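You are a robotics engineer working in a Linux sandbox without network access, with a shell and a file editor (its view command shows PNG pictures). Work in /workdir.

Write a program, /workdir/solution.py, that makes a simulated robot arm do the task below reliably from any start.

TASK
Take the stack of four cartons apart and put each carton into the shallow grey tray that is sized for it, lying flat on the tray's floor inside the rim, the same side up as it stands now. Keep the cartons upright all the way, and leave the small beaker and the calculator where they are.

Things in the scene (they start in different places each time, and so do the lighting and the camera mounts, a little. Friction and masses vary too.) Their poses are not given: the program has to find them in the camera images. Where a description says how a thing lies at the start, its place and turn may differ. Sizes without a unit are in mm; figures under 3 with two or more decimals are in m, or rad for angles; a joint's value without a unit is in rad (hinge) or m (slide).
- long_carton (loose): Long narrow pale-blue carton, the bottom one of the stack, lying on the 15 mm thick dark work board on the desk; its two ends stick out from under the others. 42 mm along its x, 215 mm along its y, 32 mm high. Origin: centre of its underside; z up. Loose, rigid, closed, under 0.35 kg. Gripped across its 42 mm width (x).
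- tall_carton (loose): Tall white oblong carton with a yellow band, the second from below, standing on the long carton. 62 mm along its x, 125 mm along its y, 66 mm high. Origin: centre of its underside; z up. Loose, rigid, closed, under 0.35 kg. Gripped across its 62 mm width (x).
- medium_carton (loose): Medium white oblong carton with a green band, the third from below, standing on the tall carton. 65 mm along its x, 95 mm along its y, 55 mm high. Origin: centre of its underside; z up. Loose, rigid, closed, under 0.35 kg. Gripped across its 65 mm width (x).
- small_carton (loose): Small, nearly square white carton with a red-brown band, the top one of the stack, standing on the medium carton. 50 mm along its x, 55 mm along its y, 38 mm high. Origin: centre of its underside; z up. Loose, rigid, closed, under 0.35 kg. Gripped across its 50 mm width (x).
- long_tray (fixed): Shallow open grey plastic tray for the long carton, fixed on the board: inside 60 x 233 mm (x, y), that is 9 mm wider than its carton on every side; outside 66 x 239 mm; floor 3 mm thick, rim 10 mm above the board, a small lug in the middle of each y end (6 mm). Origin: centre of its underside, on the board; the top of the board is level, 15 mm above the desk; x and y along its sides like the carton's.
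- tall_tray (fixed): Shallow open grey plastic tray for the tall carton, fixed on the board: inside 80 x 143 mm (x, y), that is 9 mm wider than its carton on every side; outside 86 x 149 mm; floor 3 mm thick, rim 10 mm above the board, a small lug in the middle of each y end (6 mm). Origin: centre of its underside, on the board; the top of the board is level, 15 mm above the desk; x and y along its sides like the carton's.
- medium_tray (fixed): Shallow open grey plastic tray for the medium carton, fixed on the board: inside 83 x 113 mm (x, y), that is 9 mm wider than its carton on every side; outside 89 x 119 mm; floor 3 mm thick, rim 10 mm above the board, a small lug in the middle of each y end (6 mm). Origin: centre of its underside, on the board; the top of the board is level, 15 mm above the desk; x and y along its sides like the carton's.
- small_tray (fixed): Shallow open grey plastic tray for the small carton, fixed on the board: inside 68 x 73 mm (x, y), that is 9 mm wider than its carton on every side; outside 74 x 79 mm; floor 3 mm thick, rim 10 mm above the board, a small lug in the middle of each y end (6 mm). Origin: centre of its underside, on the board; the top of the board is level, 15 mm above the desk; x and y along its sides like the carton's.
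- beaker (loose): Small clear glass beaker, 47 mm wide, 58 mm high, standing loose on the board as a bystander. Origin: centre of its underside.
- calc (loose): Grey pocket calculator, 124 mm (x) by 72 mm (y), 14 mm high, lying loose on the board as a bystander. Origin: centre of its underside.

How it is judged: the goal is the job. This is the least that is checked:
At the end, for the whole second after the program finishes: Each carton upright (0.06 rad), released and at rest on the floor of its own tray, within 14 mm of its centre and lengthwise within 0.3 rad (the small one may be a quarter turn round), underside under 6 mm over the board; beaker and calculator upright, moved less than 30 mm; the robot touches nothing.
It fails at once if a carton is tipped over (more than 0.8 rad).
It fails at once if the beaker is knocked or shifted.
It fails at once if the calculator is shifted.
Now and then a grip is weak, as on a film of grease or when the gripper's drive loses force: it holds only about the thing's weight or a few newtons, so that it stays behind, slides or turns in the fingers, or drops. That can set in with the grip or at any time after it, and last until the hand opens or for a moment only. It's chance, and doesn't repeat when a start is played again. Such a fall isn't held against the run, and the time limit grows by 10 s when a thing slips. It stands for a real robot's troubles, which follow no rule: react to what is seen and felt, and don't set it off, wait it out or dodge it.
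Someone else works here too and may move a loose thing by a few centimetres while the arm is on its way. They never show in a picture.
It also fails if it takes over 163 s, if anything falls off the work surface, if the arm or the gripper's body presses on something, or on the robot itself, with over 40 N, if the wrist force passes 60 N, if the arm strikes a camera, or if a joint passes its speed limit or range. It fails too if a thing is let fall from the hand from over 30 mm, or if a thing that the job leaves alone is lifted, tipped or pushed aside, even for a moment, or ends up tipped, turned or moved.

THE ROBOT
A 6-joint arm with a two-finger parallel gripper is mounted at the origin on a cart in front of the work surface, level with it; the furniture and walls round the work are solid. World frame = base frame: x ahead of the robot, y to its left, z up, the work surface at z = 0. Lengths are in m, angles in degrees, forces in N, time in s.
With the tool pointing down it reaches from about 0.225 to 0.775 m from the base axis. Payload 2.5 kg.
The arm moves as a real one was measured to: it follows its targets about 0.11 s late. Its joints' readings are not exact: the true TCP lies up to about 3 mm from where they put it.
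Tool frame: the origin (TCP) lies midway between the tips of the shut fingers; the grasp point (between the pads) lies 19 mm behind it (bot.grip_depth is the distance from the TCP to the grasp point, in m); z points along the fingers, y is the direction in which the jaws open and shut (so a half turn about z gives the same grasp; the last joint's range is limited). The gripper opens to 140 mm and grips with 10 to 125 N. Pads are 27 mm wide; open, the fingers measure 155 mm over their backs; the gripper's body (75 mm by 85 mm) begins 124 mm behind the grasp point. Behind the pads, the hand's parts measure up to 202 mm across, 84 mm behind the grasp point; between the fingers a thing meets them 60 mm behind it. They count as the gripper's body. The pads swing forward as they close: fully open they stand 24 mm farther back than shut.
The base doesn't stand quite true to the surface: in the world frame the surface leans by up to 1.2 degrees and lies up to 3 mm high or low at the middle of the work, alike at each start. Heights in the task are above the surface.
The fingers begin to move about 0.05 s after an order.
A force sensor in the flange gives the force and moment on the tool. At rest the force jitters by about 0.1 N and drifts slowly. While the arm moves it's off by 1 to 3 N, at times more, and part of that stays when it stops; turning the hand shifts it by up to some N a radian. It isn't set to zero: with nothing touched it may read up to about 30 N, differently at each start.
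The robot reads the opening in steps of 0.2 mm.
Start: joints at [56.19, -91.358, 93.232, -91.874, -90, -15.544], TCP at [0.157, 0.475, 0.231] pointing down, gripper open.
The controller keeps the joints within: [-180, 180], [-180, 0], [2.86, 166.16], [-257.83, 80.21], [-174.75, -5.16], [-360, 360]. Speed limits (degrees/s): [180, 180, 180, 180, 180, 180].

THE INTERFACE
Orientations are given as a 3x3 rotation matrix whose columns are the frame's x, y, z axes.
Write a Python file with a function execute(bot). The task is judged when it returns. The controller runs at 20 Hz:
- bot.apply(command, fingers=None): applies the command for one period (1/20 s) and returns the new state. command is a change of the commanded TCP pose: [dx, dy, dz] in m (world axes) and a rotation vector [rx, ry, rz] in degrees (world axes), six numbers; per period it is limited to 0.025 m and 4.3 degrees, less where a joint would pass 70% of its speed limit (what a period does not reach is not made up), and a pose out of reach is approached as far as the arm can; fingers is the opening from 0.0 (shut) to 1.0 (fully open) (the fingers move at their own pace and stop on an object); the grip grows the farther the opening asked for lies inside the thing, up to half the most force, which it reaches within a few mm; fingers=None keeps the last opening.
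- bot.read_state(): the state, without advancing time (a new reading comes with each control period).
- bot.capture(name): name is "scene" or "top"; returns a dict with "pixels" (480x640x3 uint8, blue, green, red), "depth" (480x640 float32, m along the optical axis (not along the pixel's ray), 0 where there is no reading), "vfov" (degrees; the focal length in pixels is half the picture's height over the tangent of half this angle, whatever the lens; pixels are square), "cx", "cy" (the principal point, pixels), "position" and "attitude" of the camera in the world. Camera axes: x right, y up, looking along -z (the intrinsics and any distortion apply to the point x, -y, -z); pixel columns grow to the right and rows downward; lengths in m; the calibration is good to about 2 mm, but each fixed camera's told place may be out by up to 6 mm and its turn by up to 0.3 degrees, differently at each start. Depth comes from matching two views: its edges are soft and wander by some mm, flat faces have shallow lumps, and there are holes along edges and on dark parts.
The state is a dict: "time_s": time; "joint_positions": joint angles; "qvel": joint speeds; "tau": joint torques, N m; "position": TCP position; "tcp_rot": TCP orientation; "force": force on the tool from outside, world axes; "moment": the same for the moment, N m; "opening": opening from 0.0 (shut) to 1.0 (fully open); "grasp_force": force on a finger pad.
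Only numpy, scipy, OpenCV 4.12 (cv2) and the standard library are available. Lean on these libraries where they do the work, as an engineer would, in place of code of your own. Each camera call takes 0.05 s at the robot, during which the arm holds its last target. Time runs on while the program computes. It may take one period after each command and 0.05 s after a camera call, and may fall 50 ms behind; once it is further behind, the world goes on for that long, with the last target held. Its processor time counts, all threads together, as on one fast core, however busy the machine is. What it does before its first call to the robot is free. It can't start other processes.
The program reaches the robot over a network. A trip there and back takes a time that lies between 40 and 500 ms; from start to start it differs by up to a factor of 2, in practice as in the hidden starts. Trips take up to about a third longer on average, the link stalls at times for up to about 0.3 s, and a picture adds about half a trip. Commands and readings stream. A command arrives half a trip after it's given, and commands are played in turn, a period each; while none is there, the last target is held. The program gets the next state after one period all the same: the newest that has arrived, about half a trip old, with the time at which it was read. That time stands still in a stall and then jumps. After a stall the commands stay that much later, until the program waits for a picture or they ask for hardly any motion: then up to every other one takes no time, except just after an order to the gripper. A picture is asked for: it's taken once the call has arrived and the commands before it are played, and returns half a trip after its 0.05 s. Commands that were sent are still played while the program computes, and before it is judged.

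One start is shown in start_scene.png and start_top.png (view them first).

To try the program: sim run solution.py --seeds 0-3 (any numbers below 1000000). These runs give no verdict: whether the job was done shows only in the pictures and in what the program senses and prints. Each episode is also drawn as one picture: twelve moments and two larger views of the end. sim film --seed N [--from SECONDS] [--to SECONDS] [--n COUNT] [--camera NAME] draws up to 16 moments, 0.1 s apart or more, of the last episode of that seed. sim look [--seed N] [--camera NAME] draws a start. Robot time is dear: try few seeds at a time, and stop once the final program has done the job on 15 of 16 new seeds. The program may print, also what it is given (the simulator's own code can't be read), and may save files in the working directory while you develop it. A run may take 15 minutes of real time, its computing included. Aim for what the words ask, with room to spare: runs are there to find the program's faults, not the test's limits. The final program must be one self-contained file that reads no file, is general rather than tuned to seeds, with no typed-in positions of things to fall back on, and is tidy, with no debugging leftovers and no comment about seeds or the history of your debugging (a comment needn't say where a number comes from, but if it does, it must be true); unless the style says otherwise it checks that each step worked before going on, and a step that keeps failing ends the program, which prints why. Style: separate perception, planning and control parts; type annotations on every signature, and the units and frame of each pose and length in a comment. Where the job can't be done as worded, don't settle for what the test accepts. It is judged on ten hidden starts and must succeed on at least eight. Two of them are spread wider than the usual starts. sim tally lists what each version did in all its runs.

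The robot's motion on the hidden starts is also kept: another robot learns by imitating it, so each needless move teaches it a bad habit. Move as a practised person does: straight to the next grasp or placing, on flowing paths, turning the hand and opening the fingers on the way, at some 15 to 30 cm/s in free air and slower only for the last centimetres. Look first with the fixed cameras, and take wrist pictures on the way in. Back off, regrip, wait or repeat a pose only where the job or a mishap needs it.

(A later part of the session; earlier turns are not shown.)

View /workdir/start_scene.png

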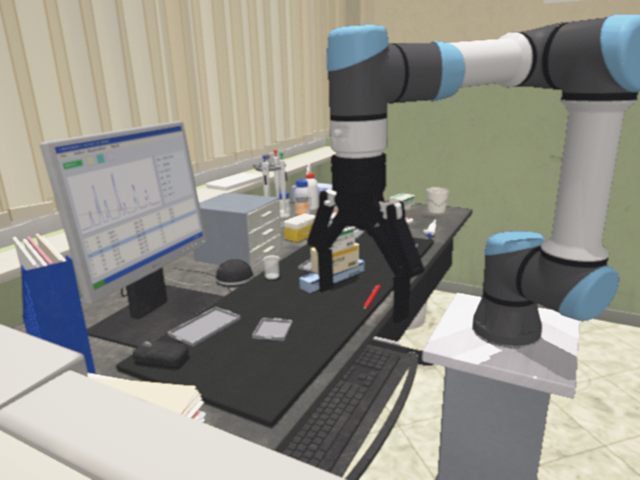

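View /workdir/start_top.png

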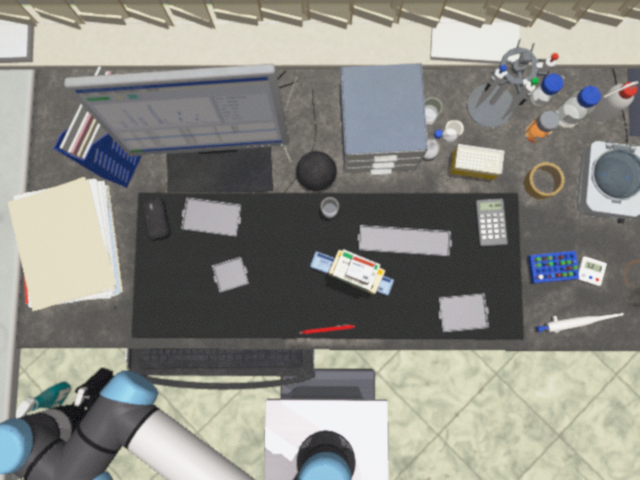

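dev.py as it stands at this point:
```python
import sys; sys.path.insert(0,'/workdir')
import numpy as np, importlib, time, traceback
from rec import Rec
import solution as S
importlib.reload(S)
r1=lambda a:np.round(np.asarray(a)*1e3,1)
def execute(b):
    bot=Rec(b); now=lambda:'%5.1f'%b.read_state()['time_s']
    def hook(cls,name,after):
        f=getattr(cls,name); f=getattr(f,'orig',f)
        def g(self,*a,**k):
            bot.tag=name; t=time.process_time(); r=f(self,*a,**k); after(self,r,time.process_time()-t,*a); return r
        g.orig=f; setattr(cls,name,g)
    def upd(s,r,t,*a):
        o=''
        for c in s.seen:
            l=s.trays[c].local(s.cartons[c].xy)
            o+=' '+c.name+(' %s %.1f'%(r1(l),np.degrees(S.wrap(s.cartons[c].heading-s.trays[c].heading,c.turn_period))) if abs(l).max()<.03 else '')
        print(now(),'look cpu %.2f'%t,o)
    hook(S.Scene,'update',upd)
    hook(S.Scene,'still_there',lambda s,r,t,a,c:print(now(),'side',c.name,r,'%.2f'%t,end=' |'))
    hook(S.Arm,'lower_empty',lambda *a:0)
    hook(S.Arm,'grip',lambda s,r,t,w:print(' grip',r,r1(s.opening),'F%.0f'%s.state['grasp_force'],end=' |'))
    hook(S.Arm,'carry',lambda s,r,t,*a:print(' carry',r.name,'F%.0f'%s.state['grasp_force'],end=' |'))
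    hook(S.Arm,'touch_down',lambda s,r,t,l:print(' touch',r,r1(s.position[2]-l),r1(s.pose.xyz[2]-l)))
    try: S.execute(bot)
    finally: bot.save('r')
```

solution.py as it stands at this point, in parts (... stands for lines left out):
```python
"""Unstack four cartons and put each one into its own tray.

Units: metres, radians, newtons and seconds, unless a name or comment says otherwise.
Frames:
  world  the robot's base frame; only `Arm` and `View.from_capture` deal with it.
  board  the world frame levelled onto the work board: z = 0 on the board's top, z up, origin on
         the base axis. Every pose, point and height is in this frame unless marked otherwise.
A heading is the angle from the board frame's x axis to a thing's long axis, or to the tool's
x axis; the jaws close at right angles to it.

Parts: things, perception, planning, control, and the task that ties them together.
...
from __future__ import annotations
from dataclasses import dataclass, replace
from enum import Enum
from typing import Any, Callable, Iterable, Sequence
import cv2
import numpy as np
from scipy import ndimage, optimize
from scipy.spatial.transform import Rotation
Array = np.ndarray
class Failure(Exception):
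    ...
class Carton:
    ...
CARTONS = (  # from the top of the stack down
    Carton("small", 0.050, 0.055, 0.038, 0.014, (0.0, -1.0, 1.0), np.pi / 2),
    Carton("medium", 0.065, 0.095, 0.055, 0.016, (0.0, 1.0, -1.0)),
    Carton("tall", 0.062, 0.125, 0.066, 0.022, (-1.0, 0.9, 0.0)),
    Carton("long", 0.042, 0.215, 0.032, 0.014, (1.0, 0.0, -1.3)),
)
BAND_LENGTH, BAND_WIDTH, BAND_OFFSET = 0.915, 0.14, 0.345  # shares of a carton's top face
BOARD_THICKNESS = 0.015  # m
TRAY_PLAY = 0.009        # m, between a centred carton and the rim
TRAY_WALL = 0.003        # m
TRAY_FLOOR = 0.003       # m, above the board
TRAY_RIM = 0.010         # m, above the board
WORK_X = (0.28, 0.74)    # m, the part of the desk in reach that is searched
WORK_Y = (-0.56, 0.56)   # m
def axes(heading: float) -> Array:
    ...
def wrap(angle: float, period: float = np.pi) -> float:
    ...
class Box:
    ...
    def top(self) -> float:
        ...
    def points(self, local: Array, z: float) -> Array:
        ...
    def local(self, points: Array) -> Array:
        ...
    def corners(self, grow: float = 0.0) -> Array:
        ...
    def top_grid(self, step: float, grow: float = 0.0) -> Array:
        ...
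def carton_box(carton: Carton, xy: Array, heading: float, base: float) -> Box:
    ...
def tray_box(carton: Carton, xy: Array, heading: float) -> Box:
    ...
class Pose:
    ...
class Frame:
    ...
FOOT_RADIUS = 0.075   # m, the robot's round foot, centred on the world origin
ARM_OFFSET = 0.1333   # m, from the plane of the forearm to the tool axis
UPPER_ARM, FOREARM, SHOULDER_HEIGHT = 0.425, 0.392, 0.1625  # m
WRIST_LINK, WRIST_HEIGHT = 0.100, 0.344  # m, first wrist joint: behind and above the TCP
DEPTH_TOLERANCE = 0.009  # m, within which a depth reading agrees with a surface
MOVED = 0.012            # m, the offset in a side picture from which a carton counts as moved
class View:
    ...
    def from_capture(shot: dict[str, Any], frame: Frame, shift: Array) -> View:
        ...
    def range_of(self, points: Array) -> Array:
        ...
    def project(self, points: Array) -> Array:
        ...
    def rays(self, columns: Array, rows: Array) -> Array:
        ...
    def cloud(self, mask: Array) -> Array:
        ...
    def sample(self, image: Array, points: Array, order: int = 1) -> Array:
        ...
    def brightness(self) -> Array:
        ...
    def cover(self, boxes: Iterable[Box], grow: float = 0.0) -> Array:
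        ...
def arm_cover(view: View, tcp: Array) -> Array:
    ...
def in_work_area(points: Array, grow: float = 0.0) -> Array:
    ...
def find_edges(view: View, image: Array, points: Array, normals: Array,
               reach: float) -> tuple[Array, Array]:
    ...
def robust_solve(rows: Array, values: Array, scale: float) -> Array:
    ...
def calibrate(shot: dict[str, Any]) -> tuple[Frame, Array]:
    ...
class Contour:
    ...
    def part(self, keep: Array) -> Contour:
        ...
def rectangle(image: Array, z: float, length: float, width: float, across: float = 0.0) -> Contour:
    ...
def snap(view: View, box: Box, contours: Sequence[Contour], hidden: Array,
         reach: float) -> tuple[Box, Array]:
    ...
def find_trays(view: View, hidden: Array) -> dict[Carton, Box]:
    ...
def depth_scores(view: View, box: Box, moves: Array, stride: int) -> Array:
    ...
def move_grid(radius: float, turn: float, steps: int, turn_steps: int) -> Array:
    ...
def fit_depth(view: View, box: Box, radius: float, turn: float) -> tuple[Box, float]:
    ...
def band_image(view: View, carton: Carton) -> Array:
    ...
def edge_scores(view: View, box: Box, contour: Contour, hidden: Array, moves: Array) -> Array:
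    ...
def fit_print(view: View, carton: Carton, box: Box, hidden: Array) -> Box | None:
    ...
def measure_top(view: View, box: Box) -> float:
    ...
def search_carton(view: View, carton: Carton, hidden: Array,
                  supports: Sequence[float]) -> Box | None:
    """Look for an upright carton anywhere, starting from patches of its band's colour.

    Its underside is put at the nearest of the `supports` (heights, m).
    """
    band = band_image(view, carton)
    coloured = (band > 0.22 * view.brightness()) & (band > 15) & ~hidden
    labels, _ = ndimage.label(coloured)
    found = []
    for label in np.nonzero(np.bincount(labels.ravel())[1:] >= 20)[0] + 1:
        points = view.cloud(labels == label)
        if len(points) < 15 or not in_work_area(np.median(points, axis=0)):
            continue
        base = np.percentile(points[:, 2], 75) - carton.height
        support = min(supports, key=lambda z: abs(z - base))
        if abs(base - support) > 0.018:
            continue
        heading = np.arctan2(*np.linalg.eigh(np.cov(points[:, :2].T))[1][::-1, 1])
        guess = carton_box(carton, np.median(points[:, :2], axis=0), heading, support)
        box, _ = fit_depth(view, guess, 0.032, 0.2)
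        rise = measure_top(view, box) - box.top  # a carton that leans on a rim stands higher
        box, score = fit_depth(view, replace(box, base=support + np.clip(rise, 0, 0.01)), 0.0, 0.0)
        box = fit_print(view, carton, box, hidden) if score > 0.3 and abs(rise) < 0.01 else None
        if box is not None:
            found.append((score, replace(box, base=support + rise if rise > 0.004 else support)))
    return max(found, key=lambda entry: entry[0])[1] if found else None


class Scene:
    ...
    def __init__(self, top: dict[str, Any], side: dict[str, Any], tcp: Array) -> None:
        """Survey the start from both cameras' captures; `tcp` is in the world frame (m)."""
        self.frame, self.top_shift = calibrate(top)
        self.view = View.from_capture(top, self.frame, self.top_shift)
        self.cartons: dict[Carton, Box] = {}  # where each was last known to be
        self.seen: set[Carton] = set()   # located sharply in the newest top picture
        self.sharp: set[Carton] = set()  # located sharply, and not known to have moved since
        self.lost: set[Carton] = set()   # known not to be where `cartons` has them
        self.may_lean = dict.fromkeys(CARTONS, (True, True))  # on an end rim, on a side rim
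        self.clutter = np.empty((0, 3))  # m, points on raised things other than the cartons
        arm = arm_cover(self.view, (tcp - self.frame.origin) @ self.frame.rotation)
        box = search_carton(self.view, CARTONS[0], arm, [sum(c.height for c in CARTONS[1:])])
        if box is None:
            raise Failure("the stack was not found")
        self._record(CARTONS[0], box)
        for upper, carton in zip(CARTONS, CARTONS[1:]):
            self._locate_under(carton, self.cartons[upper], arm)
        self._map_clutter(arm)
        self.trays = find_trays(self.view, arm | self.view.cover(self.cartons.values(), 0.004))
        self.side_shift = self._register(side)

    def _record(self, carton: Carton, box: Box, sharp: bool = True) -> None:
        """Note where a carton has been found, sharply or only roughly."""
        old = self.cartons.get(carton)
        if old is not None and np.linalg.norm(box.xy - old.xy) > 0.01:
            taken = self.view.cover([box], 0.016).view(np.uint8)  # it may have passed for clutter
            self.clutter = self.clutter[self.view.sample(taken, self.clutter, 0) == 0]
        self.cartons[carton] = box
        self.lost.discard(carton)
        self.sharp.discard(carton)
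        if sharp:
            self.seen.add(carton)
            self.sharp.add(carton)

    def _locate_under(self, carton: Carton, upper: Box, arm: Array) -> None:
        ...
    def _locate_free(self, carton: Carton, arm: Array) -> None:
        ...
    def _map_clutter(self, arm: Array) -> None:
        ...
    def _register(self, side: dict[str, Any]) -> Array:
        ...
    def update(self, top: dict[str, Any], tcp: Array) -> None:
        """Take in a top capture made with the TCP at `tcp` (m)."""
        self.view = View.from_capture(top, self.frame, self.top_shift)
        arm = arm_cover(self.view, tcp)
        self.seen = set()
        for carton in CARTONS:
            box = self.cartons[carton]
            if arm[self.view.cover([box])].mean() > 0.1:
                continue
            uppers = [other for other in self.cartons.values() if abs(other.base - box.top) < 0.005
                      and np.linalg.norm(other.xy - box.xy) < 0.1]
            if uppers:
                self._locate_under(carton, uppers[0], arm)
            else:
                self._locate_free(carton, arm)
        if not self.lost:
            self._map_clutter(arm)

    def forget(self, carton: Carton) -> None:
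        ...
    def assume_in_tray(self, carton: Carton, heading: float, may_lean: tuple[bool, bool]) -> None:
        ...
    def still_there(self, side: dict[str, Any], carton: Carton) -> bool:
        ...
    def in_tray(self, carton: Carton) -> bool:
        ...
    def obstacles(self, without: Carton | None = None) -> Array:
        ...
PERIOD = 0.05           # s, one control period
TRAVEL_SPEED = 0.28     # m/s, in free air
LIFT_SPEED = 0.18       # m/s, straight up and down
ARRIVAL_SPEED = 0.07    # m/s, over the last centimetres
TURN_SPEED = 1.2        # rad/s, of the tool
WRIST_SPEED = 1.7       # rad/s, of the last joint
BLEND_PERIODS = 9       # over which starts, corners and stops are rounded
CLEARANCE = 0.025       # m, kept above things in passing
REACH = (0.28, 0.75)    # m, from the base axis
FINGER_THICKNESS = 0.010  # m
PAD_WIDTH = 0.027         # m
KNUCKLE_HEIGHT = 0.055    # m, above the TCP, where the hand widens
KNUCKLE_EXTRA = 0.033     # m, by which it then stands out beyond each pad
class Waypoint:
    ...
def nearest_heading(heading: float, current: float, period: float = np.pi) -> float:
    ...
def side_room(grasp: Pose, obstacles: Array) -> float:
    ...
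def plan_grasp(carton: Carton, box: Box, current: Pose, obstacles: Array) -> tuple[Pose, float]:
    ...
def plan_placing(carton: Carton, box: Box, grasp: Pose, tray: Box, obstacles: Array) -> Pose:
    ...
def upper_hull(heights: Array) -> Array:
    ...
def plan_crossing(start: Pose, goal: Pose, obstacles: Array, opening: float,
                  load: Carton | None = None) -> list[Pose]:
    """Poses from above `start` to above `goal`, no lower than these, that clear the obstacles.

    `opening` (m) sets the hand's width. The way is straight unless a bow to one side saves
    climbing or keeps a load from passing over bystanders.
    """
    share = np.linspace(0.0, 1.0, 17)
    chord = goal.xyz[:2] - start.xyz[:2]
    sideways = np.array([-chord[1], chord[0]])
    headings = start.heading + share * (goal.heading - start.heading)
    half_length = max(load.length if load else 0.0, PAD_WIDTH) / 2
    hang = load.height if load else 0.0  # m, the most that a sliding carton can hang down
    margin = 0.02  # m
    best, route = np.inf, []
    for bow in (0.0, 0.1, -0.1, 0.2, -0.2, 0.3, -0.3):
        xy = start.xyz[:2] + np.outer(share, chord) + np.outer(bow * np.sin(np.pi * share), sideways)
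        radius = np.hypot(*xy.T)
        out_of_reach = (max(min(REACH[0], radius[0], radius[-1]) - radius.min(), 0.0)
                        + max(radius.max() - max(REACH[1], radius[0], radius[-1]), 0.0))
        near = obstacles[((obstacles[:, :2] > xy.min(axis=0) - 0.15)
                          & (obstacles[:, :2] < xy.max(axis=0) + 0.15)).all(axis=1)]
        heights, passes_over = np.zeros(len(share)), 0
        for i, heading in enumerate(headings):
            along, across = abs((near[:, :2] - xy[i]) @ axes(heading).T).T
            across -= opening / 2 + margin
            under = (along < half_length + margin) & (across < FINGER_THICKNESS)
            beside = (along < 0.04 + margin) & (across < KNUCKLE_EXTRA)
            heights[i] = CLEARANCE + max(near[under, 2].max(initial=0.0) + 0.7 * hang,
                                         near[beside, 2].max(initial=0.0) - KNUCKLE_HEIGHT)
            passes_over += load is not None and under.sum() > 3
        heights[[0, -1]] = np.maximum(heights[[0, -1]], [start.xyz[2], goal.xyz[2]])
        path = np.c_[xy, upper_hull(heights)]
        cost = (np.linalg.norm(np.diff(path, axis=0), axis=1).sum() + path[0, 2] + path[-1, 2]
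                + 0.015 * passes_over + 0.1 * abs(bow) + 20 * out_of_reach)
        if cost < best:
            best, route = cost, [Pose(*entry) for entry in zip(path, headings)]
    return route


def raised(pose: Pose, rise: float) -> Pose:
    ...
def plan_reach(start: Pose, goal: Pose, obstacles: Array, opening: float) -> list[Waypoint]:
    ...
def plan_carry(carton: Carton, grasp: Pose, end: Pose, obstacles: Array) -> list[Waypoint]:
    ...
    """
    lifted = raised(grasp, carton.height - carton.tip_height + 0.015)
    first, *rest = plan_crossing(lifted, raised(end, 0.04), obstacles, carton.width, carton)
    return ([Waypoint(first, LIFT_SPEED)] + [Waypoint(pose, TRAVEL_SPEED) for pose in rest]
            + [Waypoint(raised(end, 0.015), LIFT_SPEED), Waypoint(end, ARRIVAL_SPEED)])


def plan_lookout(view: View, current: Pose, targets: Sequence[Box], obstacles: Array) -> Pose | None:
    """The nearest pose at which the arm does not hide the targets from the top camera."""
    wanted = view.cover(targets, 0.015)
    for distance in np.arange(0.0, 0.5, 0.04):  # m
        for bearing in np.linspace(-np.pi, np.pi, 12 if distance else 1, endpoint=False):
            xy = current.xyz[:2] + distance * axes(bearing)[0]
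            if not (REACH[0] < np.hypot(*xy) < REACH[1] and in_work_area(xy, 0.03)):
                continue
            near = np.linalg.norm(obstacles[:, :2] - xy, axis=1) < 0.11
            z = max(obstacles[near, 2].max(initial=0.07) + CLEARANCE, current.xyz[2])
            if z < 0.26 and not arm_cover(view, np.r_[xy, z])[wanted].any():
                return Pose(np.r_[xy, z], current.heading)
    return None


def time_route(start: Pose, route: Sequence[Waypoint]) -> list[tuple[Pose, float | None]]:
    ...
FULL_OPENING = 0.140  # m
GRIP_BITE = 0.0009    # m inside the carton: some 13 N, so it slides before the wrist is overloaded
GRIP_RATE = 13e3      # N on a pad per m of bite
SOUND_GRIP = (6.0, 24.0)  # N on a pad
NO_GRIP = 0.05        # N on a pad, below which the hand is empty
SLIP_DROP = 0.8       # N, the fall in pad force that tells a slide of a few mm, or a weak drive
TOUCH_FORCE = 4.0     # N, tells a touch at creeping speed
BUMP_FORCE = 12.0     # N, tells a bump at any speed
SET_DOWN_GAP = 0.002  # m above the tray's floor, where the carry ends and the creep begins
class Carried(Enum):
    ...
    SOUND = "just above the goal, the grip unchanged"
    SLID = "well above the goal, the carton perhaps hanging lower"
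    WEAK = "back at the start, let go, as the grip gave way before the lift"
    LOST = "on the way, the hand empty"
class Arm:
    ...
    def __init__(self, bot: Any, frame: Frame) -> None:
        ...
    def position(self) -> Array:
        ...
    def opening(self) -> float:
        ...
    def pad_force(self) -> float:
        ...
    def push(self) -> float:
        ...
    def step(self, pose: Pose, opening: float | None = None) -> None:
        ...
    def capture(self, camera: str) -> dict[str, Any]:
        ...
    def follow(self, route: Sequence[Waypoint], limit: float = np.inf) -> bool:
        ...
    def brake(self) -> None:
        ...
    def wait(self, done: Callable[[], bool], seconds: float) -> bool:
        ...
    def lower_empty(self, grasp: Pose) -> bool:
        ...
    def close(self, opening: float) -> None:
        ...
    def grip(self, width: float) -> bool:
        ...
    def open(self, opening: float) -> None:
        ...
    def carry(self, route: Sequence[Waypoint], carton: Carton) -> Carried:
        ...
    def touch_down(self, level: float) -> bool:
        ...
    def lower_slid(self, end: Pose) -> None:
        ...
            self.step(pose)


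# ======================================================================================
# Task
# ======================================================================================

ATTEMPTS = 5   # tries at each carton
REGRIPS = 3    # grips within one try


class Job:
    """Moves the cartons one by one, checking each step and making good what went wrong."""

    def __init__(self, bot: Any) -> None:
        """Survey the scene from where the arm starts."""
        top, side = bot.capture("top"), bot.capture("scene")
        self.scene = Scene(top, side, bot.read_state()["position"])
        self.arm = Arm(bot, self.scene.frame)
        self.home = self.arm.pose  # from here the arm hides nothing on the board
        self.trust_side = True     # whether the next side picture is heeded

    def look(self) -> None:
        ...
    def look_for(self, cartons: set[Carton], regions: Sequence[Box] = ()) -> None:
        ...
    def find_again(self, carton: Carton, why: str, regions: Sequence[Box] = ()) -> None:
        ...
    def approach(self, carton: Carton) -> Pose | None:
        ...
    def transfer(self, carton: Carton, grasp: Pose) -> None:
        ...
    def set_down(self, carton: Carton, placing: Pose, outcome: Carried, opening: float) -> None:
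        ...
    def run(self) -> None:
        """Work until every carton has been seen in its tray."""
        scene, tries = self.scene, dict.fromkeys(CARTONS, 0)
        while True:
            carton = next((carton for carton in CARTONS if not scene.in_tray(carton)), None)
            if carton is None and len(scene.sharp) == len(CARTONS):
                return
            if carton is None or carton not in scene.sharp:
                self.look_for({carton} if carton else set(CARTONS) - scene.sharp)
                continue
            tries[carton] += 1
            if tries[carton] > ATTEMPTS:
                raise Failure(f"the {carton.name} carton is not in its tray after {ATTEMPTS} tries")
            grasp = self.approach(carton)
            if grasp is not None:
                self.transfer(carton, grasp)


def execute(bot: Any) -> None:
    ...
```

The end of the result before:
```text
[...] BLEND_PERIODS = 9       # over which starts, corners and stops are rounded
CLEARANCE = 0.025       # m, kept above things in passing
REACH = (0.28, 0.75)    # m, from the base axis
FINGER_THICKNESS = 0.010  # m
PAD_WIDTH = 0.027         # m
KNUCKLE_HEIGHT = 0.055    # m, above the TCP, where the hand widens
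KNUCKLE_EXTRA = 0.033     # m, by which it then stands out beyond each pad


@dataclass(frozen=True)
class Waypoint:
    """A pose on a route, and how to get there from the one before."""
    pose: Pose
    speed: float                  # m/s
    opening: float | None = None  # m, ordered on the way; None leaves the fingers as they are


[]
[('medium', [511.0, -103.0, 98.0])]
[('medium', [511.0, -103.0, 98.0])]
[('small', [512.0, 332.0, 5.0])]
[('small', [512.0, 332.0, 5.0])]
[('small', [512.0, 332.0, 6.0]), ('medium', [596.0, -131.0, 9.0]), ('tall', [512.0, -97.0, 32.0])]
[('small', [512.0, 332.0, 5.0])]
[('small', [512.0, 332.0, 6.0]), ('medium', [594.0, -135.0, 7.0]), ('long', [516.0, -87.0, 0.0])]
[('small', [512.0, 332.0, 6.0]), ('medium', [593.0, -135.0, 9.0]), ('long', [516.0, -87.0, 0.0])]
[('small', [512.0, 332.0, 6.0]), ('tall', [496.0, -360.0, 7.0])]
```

```bash
cd /workdir; python3 - <<'E'
s=open('solution.py').read()
def rep(a,b):
    global s
    assert s.count(a)==1,a
    s=s.replace(a,b)
rep("the robot's base frame; only `Arm` and `View.from_capture` deal with it.","the robot's base frame, in which the robot's readings, commands and captures come.")
a=s.index("        rise = measure_top(view, box) - box.top"); b=s.index("    return max(found, key=")
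s=s[:a]+'''        rise = measure_top(view, box) - box.top
        if support == 0.0 and rise > 0.004:  # one that leans on a rim stands higher
            box = replace(box, base=min(rise, TRAY_RIM))
        box, score = fit_depth(view, box, 0.0, 0.0)
        sharp = fit_print(view, carton, box, hidden) if score > 0.3 and abs(rise) < 0.013 else None
        if sharp is not None:
            found.append((score, sharp))
'''+s[b:]
rep("        self.seen: set[Carton] = set()   # located sharply in the newest top picture\n","")
rep("            self.seen.add(carton)\n","")
rep("        self.seen = set()\n","")
rep('''self.clutter, 0) == 0]
''','''self.clutter, 0) == 0]
            self.may_lean[carton] = (True, True)
''')
rep("        xy = start.xyz[:2] + np.outer(share, chord) + np.outer(bow * np.sin(np.pi * share), sideways)","        xy = start.xyz[:2] + np.c_[share, bow * np.sin(np.pi * share)] @ [chord, sideways]")
rep("def plan_lookout(view: View, current: Pose, targets: Sequence[Box], obstacles: Array) -> Pose | None:","def plan_lookout(view: View, current: Pose, targets: Sequence[Box],\n                 obstacles: Array) -> Pose | None:")
rep("if not (REACH[0] < np.hypot(*xy) < REACH[1] and in_work_area(xy, 0.03)):","if not (REACH[0] < np.hypot(*xy) < REACH[1] - 0.1 and in_work_area(xy, 0.03)):")
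rep('''class Job:
    """Moves the cartons one by one, checking each step and making good what went wrong."""
''','''def survey(bot: Any) -> Scene:
    """Survey the scene from where the arm starts, with fresh pictures if need be."""
    for _ in range(ATTEMPTS):
        try:
            return Scene(bot.capture("top"), bot.capture("scene"), bot.read_state()["position"])
        except Failure as failure:
            why = str(failure)
    raise Failure(why)


class Job:
    """Moves the cartons one by one, checking each step and making good what went wrong."""
''')
rep('''        """Survey the scene from where the arm starts."""
        top, side = bot.capture("top"), bot.capture("scene")
        self.scene = Scene(top, side, bot.read_state()["position"])
''','''        """Look at the scene and take charge of the arm."""
        self.scene = survey(bot)
''')
rep("ATTEMPTS = 5   # tries at each carton\nREGRIPS = 3    # grips within one try","ATTEMPTS = 5  # tries at the survey, and at each carton\nREGRIPS = 3   # grips within one try")
rep("        while True:\n            carton = next(","        for _ in range(2 * ATTEMPTS * len(CARTONS)):\n            carton = next(")
rep('''                self.transfer(carton, grasp)
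''','''                self.transfer(carton, grasp)
        raise Failure("the pictures keep disagreeing about where the cartons are")
''')
open('solution.py','w').write(s)
d=open('dev.py').read()
d=d.replace("        for c in s.seen:","        for c in sorted(s.__dict__.pop('seen',[]),key=S.CARTONS.index):").replace("    hook(S.Scene,'update',upd)","    hook(S.Scene,'update',upd)\n    hook(S.Scene,'_record',lambda s,r,t,c,*a:s.__dict__.setdefault('seen',set()).add(c))")
open('dev.py','w').write(d)
E
sed -n '/^# Task/,$p' solution.py; awk 'length>100{print NR}' solution.py; sim run dev.py --seeds 17-20 | grep -v drawn
```

```text
# Task
# ======================================================================================

ATTEMPTS = 5  # tries at the survey, and at each carton
REGRIPS = 3   # grips within one try


def survey(bot: Any) -> Scene:
    """Survey the scene from where the arm starts, with fresh pictures if need be."""
    for _ in range(ATTEMPTS):
        try:
            return Scene(bot.capture("top"), bot.capture("scene"), bot.read_state()["position"])
        except Failure as failure:
            why = str(failure)
    raise Failure(why)


class Job:
    """Moves the cartons one by one, checking each step and making good what went wrong."""

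    def __init__(self, bot: Any) -> None:
        """Look at the scene and take charge of the arm."""
        self.scene = survey(bot)
        self.arm = Arm(bot, self.scene.frame)
        self.home = self.arm.pose  # from here the arm hides nothing on the board
        self.trust_side = True     # whether the next side picture is heeded

    def look(self) -> None:
        """Update the scene from a top picture."""
        self.scene.update(self.arm.capture("top"), self.arm.pose.xyz)

    def look_for(self, cartons: set[Carton], regions: Sequence[Box] = ()) -> None:
        """Move the arm off these cartons and regions and look; if that fails, look from afar."""
        arm, scene = self.arm, self.scene
        targets = [scene.cartons[carton] for carton in cartons] + list(regions)
        obstacles = np.vstack([scene.obstacles()] + [box.top_grid(0.02) for box in regions])
        afar = Pose(self.home.xyz, arm.pose.heading)
        for lookout in (plan_lookout(scene.view, arm.pose, targets, obstacles) or afar, afar, afar):
            if np.linalg.norm(lookout.xyz - arm.pose.xyz) > 0.001:
                arm.follow(plan_reach(arm.pose, lookout, obstacles, arm.order))
            self.look()
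            if cartons <= scene.sharp:
                return
        names = " and ".join(carton.name for carton in cartons - scene.sharp)
        raise Failure(f"the {names} carton is not seen standing upright on the board")

    def find_again(self, carton: Carton, why: str, regions: Sequence[Box] = ()) -> None:
        """Say what befell the carton, and find it near where it was or in the regions."""
        print(f"{carton.name} carton: {why}")
        old = self.scene.cartons[carton]
        self.scene.forget(carton)
        around = replace(old, length=old.length + 0.06, width=old.width + 0.06)
        self.look_for({carton}, [around, *regions])

    def approach(self, carton: Carton) -> Pose | None:
        """Bring the open fingers round the carton; returns the grasp, or None after a mishap."""
        arm, scene = self.arm, self.scene
        box = scene.cartons[carton]
        grasp, opening = plan_grasp(carton, box, arm.pose, scene.obstacles(without=carton))
        hover = raised(grasp, carton.height - carton.tip_height + CLEARANCE)
        arm.follow(plan_reach(arm.pose, hover, scene.obstacles(), opening))
        if self.trust_side and not scene.still_there(arm.capture("scene"), carton):
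            self.find_again(carton, "it seems to have been moved")
            self.trust_side = np.linalg.norm(scene.cartons[carton].xy - box.xy) > MOVED / 2
            return None
        self.trust_side = True
        if not arm.wait(lambda: np.linalg.norm(arm.position - hover.xyz) < 0.006, 2.0):
            raise Failure(f"the arm does not reach the {carton.name} carton")
        if not arm.lower_empty(grasp):
            self.find_again(carton, "the hand bumped into something beside it")
            return None
        return grasp

    def transfer(self, carton: Carton, grasp: Pose) -> None:
        """Grip the carton at `grasp` and take it to its tray, or find it again after a mishap."""
        arm, scene = self.arm, self.scene
        box, obstacles = scene.cartons[carton], scene.obstacles(without=carton)
        placing = plan_placing(carton, box, grasp, scene.trays[carton], obstacles)
        route = plan_carry(carton, grasp, raised(placing, SET_DOWN_GAP), obstacles)
        for _ in range(REGRIPS):
            gripped = arm.grip(carton.width)
            outcome = arm.carry(route, carton) if gripped else Carried.WEAK
            if outcome is not Carried.WEAK or (not gripped and arm.pad_force < NO_GRIP):
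                break
            print(f"{carton.name} carton: the grip is not sound")
            arm.open(carton.width + 0.014)
        if outcome is Carried.WEAK:
            arm.open(carton.width + 0.014)
            self.find_again(carton, "it could not be gripped")
        elif outcome is Carried.LOST:
            fall = Box(arm.position[:2], 0.0, 0.0, 0.16, 0.16, 0.09)
            self.find_again(carton, "it slipped from the fingers", [fall])
        else:
            room = side_room(placing, obstacles) - carton.width
            self.set_down(carton, placing, outcome, carton.width + np.clip(room, 0.012, 0.024))

    def set_down(self, carton: Carton, placing: Pose, outcome: Carried, opening: float) -> None:
        """Lower the carton onto its tray's floor, open to `opening` (m) and look meanwhile."""
        arm, scene = self.arm, self.scene
        if outcome is Carried.SLID:
            print(f"{carton.name} carton: it slid in the fingers")
            arm.lower_slid(raised(placing, SET_DOWN_GAP))
        if not arm.touch_down(placing.xyz[2]):
            print(f"{carton.name} carton: it was not felt to touch down")
        if outcome is Carried.SLID or arm.pad_force < NO_GRIP:
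            may_lean = (True, arm.pad_force < NO_GRIP)  # the jaws still fix it sideways
        else:
            may_lean = (arm.position[2] > placing.xyz[2] + (TRAY_RIM - TRAY_FLOOR) / 2,) * 2
        scene.assume_in_tray(carton, placing.heading, may_lean)
        arm.step(arm.pose, opening)
        self.look()
        arm.open(opening)

    def run(self) -> None:
        """Work until every carton has been seen in its tray."""
        scene, tries = self.scene, dict.fromkeys(CARTONS, 0)
        for _ in range(2 * ATTEMPTS * len(CARTONS)):
            carton = next((carton for carton in CARTONS if not scene.in_tray(carton)), None)
            if carton is None and len(scene.sharp) == len(CARTONS):
                return
            if carton is None or carton not in scene.sharp:
                self.look_for({carton} if carton else set(CARTONS) - scene.sharp)
                continue
            tries[carton] += 1
            if tries[carton] > ATTEMPTS:
                raise Failure(f"the {carton.name} carton is not in its tray after {ATTEMPTS} tries")
            grasp = self.approach(carton)
            if grasp is not None:
                self.transfer(carton, grasp)
        raise Failure("the pictures keep disagreeing about where the cartons are")


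def execute(bot: Any) -> None:
    """Put each carton of the stack into its tray."""
    try:
        Job(bot).run()
        print("all four cartons have been seen in their trays")
    except Failure as failure:
        print(f"stopped: {failure}")
seed 17: ran (36.56 s, 0.7 s of it while the program computed)
  peaks (forces smoothed over 0.04 s; joint_speed as a share of its limit): {'wrist_N': 17.39, 'joint_speed': 0.29}
  printed:
      4.7 side small True 0.01 | grip True 49.6 F12 | carry SOUND F12 | touch True -0.1 -1.4
     10.0 look cpu 0.09  small [0. 0.] -0.0 medium tall long
     12.5 side medium True 0.01 | grip True 64.7 F17 | carry SOUND F17 | touch True 0.2 -1.2
     17.9 look cpu 0.04  small [-2.1 -1.4] -1.2
     20.2 side tall True 0.01 | grip True 61.6 F15 | carry SOUND F15 | touch True 0.2 -1.1
     25.7 look cpu 0.09  small [-2.2 -1.4] -1.4 medium [ 2.  -2.7] 0.3 long
     28.1 side long True 0.02 | grip True 41.5 F11 | carry SOUND F11 | touch True 0.3 -0.6
     33.0 look cpu 0.07  medium [ 2.1 -2.8] 0.3 tall [ 1.7 -1.8] -0.4
     35.1 look cpu 0.11  medium [ 2.1 -2.7] 0.4 tall [ 1.7 -1.8] -0.5 long [-0.8 -2.3] -0.3
    all four cartons have been seen in their trays
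    saved r 18
seed 18: ran (35.82 s, 0.73 s of it while the program computed)
  peaks (forces smoothed over 0.04 s; joint_speed as a share of its limit): {'wrist_N': 26.79, 'joint_speed': 0.48}
  printed:
      4.2 side small True 0.01 | grip True 49.6 F14 | carry SOUND F14 | touch True 2.1 0.0
      9.3 look cpu 0.09  small [0. 0.] 0.0 medium tall long
     12.0 side medium True 0.01 | grip True 64.6 F14 | carry SLID F13 |medium carton: it slid in the fingers
     touch True 4.7 1.5
     18.1 look cpu 0.03  small [-0.1 -0.8] 0.6
     20.1 side tall True 0.02 | grip True 61.6 F16 | carry SOUND F16 | touch True 1.3 -0.0
     25.1 look cpu 0.08  medium [ 1.1 -1.4] -0.7 long
     27.8 side long True 0.01 | grip True 41.5 F11 | carry SOUND F11 | touch True -0.6 -1.9
     32.6 look cpu 0.09  small [ 0.  -0.9] 0.4 medium [ 1.1 -1.4] -0.7 tall [ 0.2 -0.6] 0.1
     34.4 look cpu 0.12  small [-0.2 -0.8] 0.5 medium [ 1.  -1.4] -0.7 tall [ 0.3 -0.6] 0.0 long [-1.5 -0.4] -0.0
    all four cartons have been seen in their trays
    saved r 20
seed 19: ran (36.03 s, 0.73 s of it while the program computed)
  peaks (forces smoothed over 0.04 s; joint_speed as a share of its limit): {'wrist_N': 23.97, 'joint_speed': 0.5}
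  printed:
      4.6 side small True 0.01 | grip True 49.5 F12 | carry SOUND F12 | touch True 1.4 0.0
      9.6 look cpu 0.09  small [0. 0.] 0.0 medium tall long
     12.3 side medium True 0.01 | grip True 64.6 F14 | carry SOUND F14 | touch True 0.5 -0.4
     17.0 look cpu 0.07  tall long
     19.1 side tall True 0.02 | grip True 61.6 F15 | carry SOUND F15 | touch True -1.0 -2.2
     24.8 look cpu 0.10  small [-2.7 -3.7] -1.6 medium [-4. -3.] -1.0 long
     27.4 side long True 0.02 | grip True 41.5 F10 | carry SOUND F10 | touch True -0.1 -1.4
     32.7 look cpu 0.09  small [-2.9 -3.7] -1.7 medium [-3.8 -3.1] -0.9 tall [ 0.5 -2.4] -0.1
     34.6 look cpu 0.13  small [-3.  -3.7] -1.5 medium [-4.  -3.1] -0.9 tall [ 0.5 -2.4] -0.1 long [-1.5 -1.6] -0.3
    all four cartons have been seen in their trays
    saved r 19
seed 20: ran (35.6 s, 0.75 s of it while the program computed)
  peaks (forces smoothed over 0.04 s; joint_speed as a share of its limit): {'wrist_N': 30.94, 'joint_speed': 0.32}
  printed:
      4.4 side small True 0.01 | grip True 49.5 F12 | carry SOUND F12 | touch True 2.3 0.0
      9.4 look cpu 0.09  small [0. 0.] 0.0 medium tall long
     12.2 side medium True 0.01 | grip True 64.6 F15 | carry SOUND F15 | touch True -0.2 -1.5
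     17.1 look cpu 0.06  small [-1.5  0.1] -0.1 long
     19.0 side tall True 0.01 | grip True 61.6 F15 | carry SOUND F15 | touch True 2.3 -0.0
     24.4 look cpu 0.09  small [-1.5  0.1] -0.2 medium [-1.3 -0.2] 0.0 long
     27.6 side long True 0.01 | grip True 41.7 F8 | carry SOUND F10 | touch True -1.0 -2.2
     32.4 look cpu 0.09  small [-1.5  0.1] 0.1 medium [-1.4 -0.2] -0.1 tall [-1.7  0.2] 0.0
     34.1 look cpu 0.13  small [-1.5  0.1] -0.2 medium [-1.3 -0.2] -0.1 tall [-1.6  0.3] -0.4 long [-0.5 -0.4] -0.1
    all four cartons have been seen in their trays
    saved r 17
4 run
```

```bash
cd /workdir; sim run solution.py --seeds 100-107
```

```text
seed 100: ran (34.85 s, 0.64 s of it while the program computed)
  peaks (forces smoothed over 0.04 s; joint_speed as a share of its limit): {'wrist_N': 18.97, 'joint_speed': 0.54}
  printed:
    tall carton: the grip is not sound
    all four cartons have been seen in their trays
seed 101: ran (39.73 s, 0.68 s of it while the program computed)
  peaks (forces smoothed over 0.04 s; joint_speed as a share of its limit): {'wrist_N': 21.1, 'joint_speed': 0.36}
  printed:
    all four cartons have been seen in their trays
seed 102: ran (37.82 s, 0.69 s of it while the program computed)
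  peaks (forces smoothed over 0.04 s; joint_speed as a share of its limit): {'wrist_N': 25.49, 'joint_speed': 0.49}
  printed:
    all four cartons have been seen in their trays
seed 103: ran (35.15 s, 0.73 s of it while the program computed)
  peaks (forces smoothed over 0.04 s; joint_speed as a share of its limit): {'wrist_N': 22.89, 'joint_speed': 0.34}
  printed:
    all four cartons have been seen in their trays
seed 104: ran (45.14 s, 0.72 s of it while the program computed)
  peaks (forces smoothed over 0.04 s; joint_speed as a share of its limit): {'wrist_N': 20.35, 'joint_speed': 0.3}
  printed:
    medium carton: it was not felt to touch down
    tall carton: it slipped from the fingers
    all four cartons have been seen in their trays
seed 105: ran (40.28 s, 0.73 s of it while the program computed)
  peaks (forces smoothed over 0.04 s; joint_speed as a share of its limit): {'wrist_N': 24.46, 'joint_speed': 0.53}
  printed:
    tall carton: it could not be gripped
    all four cartons have been seen in their trays
seed 106: ran (29.42 s, 0.82 s of it while the program computed)
  peaks (forces smoothed over 0.04 s; joint_speed as a share of its limit): {'wrist_N': 21.49, 'joint_speed': 0.52}
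  printed:
    tall carton: it slipped from the fingers
    stopped: the tall carton is not seen standing upright on the board
seed 107: ran (36.34 s, 0.72 s of it while the program computed)
  peaks (forces smoothed over 0.04 s; joint_speed as a share of its limit): {'wrist_N': 27.51, 'joint_speed': 0.32}
  printed:
    all four cartons have been seen in their trays
seed 100 drawn, picture: /workdir/pics/film_43_100.png
seed 101 drawn, picture: /workdir/pics/film_43_101.png
seed 102 drawn, picture: /workdir/pics/film_43_102.png
seed 103 drawn, picture: /workdir/pics/film_43_103.png
seed 104 drawn, picture: /workdir/pics/film_43_104.png
seed 105 drawn, picture: /workdir/pics/film_43_105.png
seed 106 drawn, picture: /workdir/pics/film_43_106.png
seed 107 drawn, picture: /workdir/pics/film_43_107.png
8 run
```

```bash
cd /workdir; sim film --seed 106 --from 20.5 --to 24.5 --n 16;  sim film --seed 105 --from 19 --to 26 --n 12; sim film --seed 104 --from 13 --to 19 --n 12
```

View /workdir/pics/film_43_106.png

```text
picture: /workdir/pics/part_3_106.png
picture: /workdir/pics/part_4_105.png
picture: /workdir/pics/part_5_104.png
```

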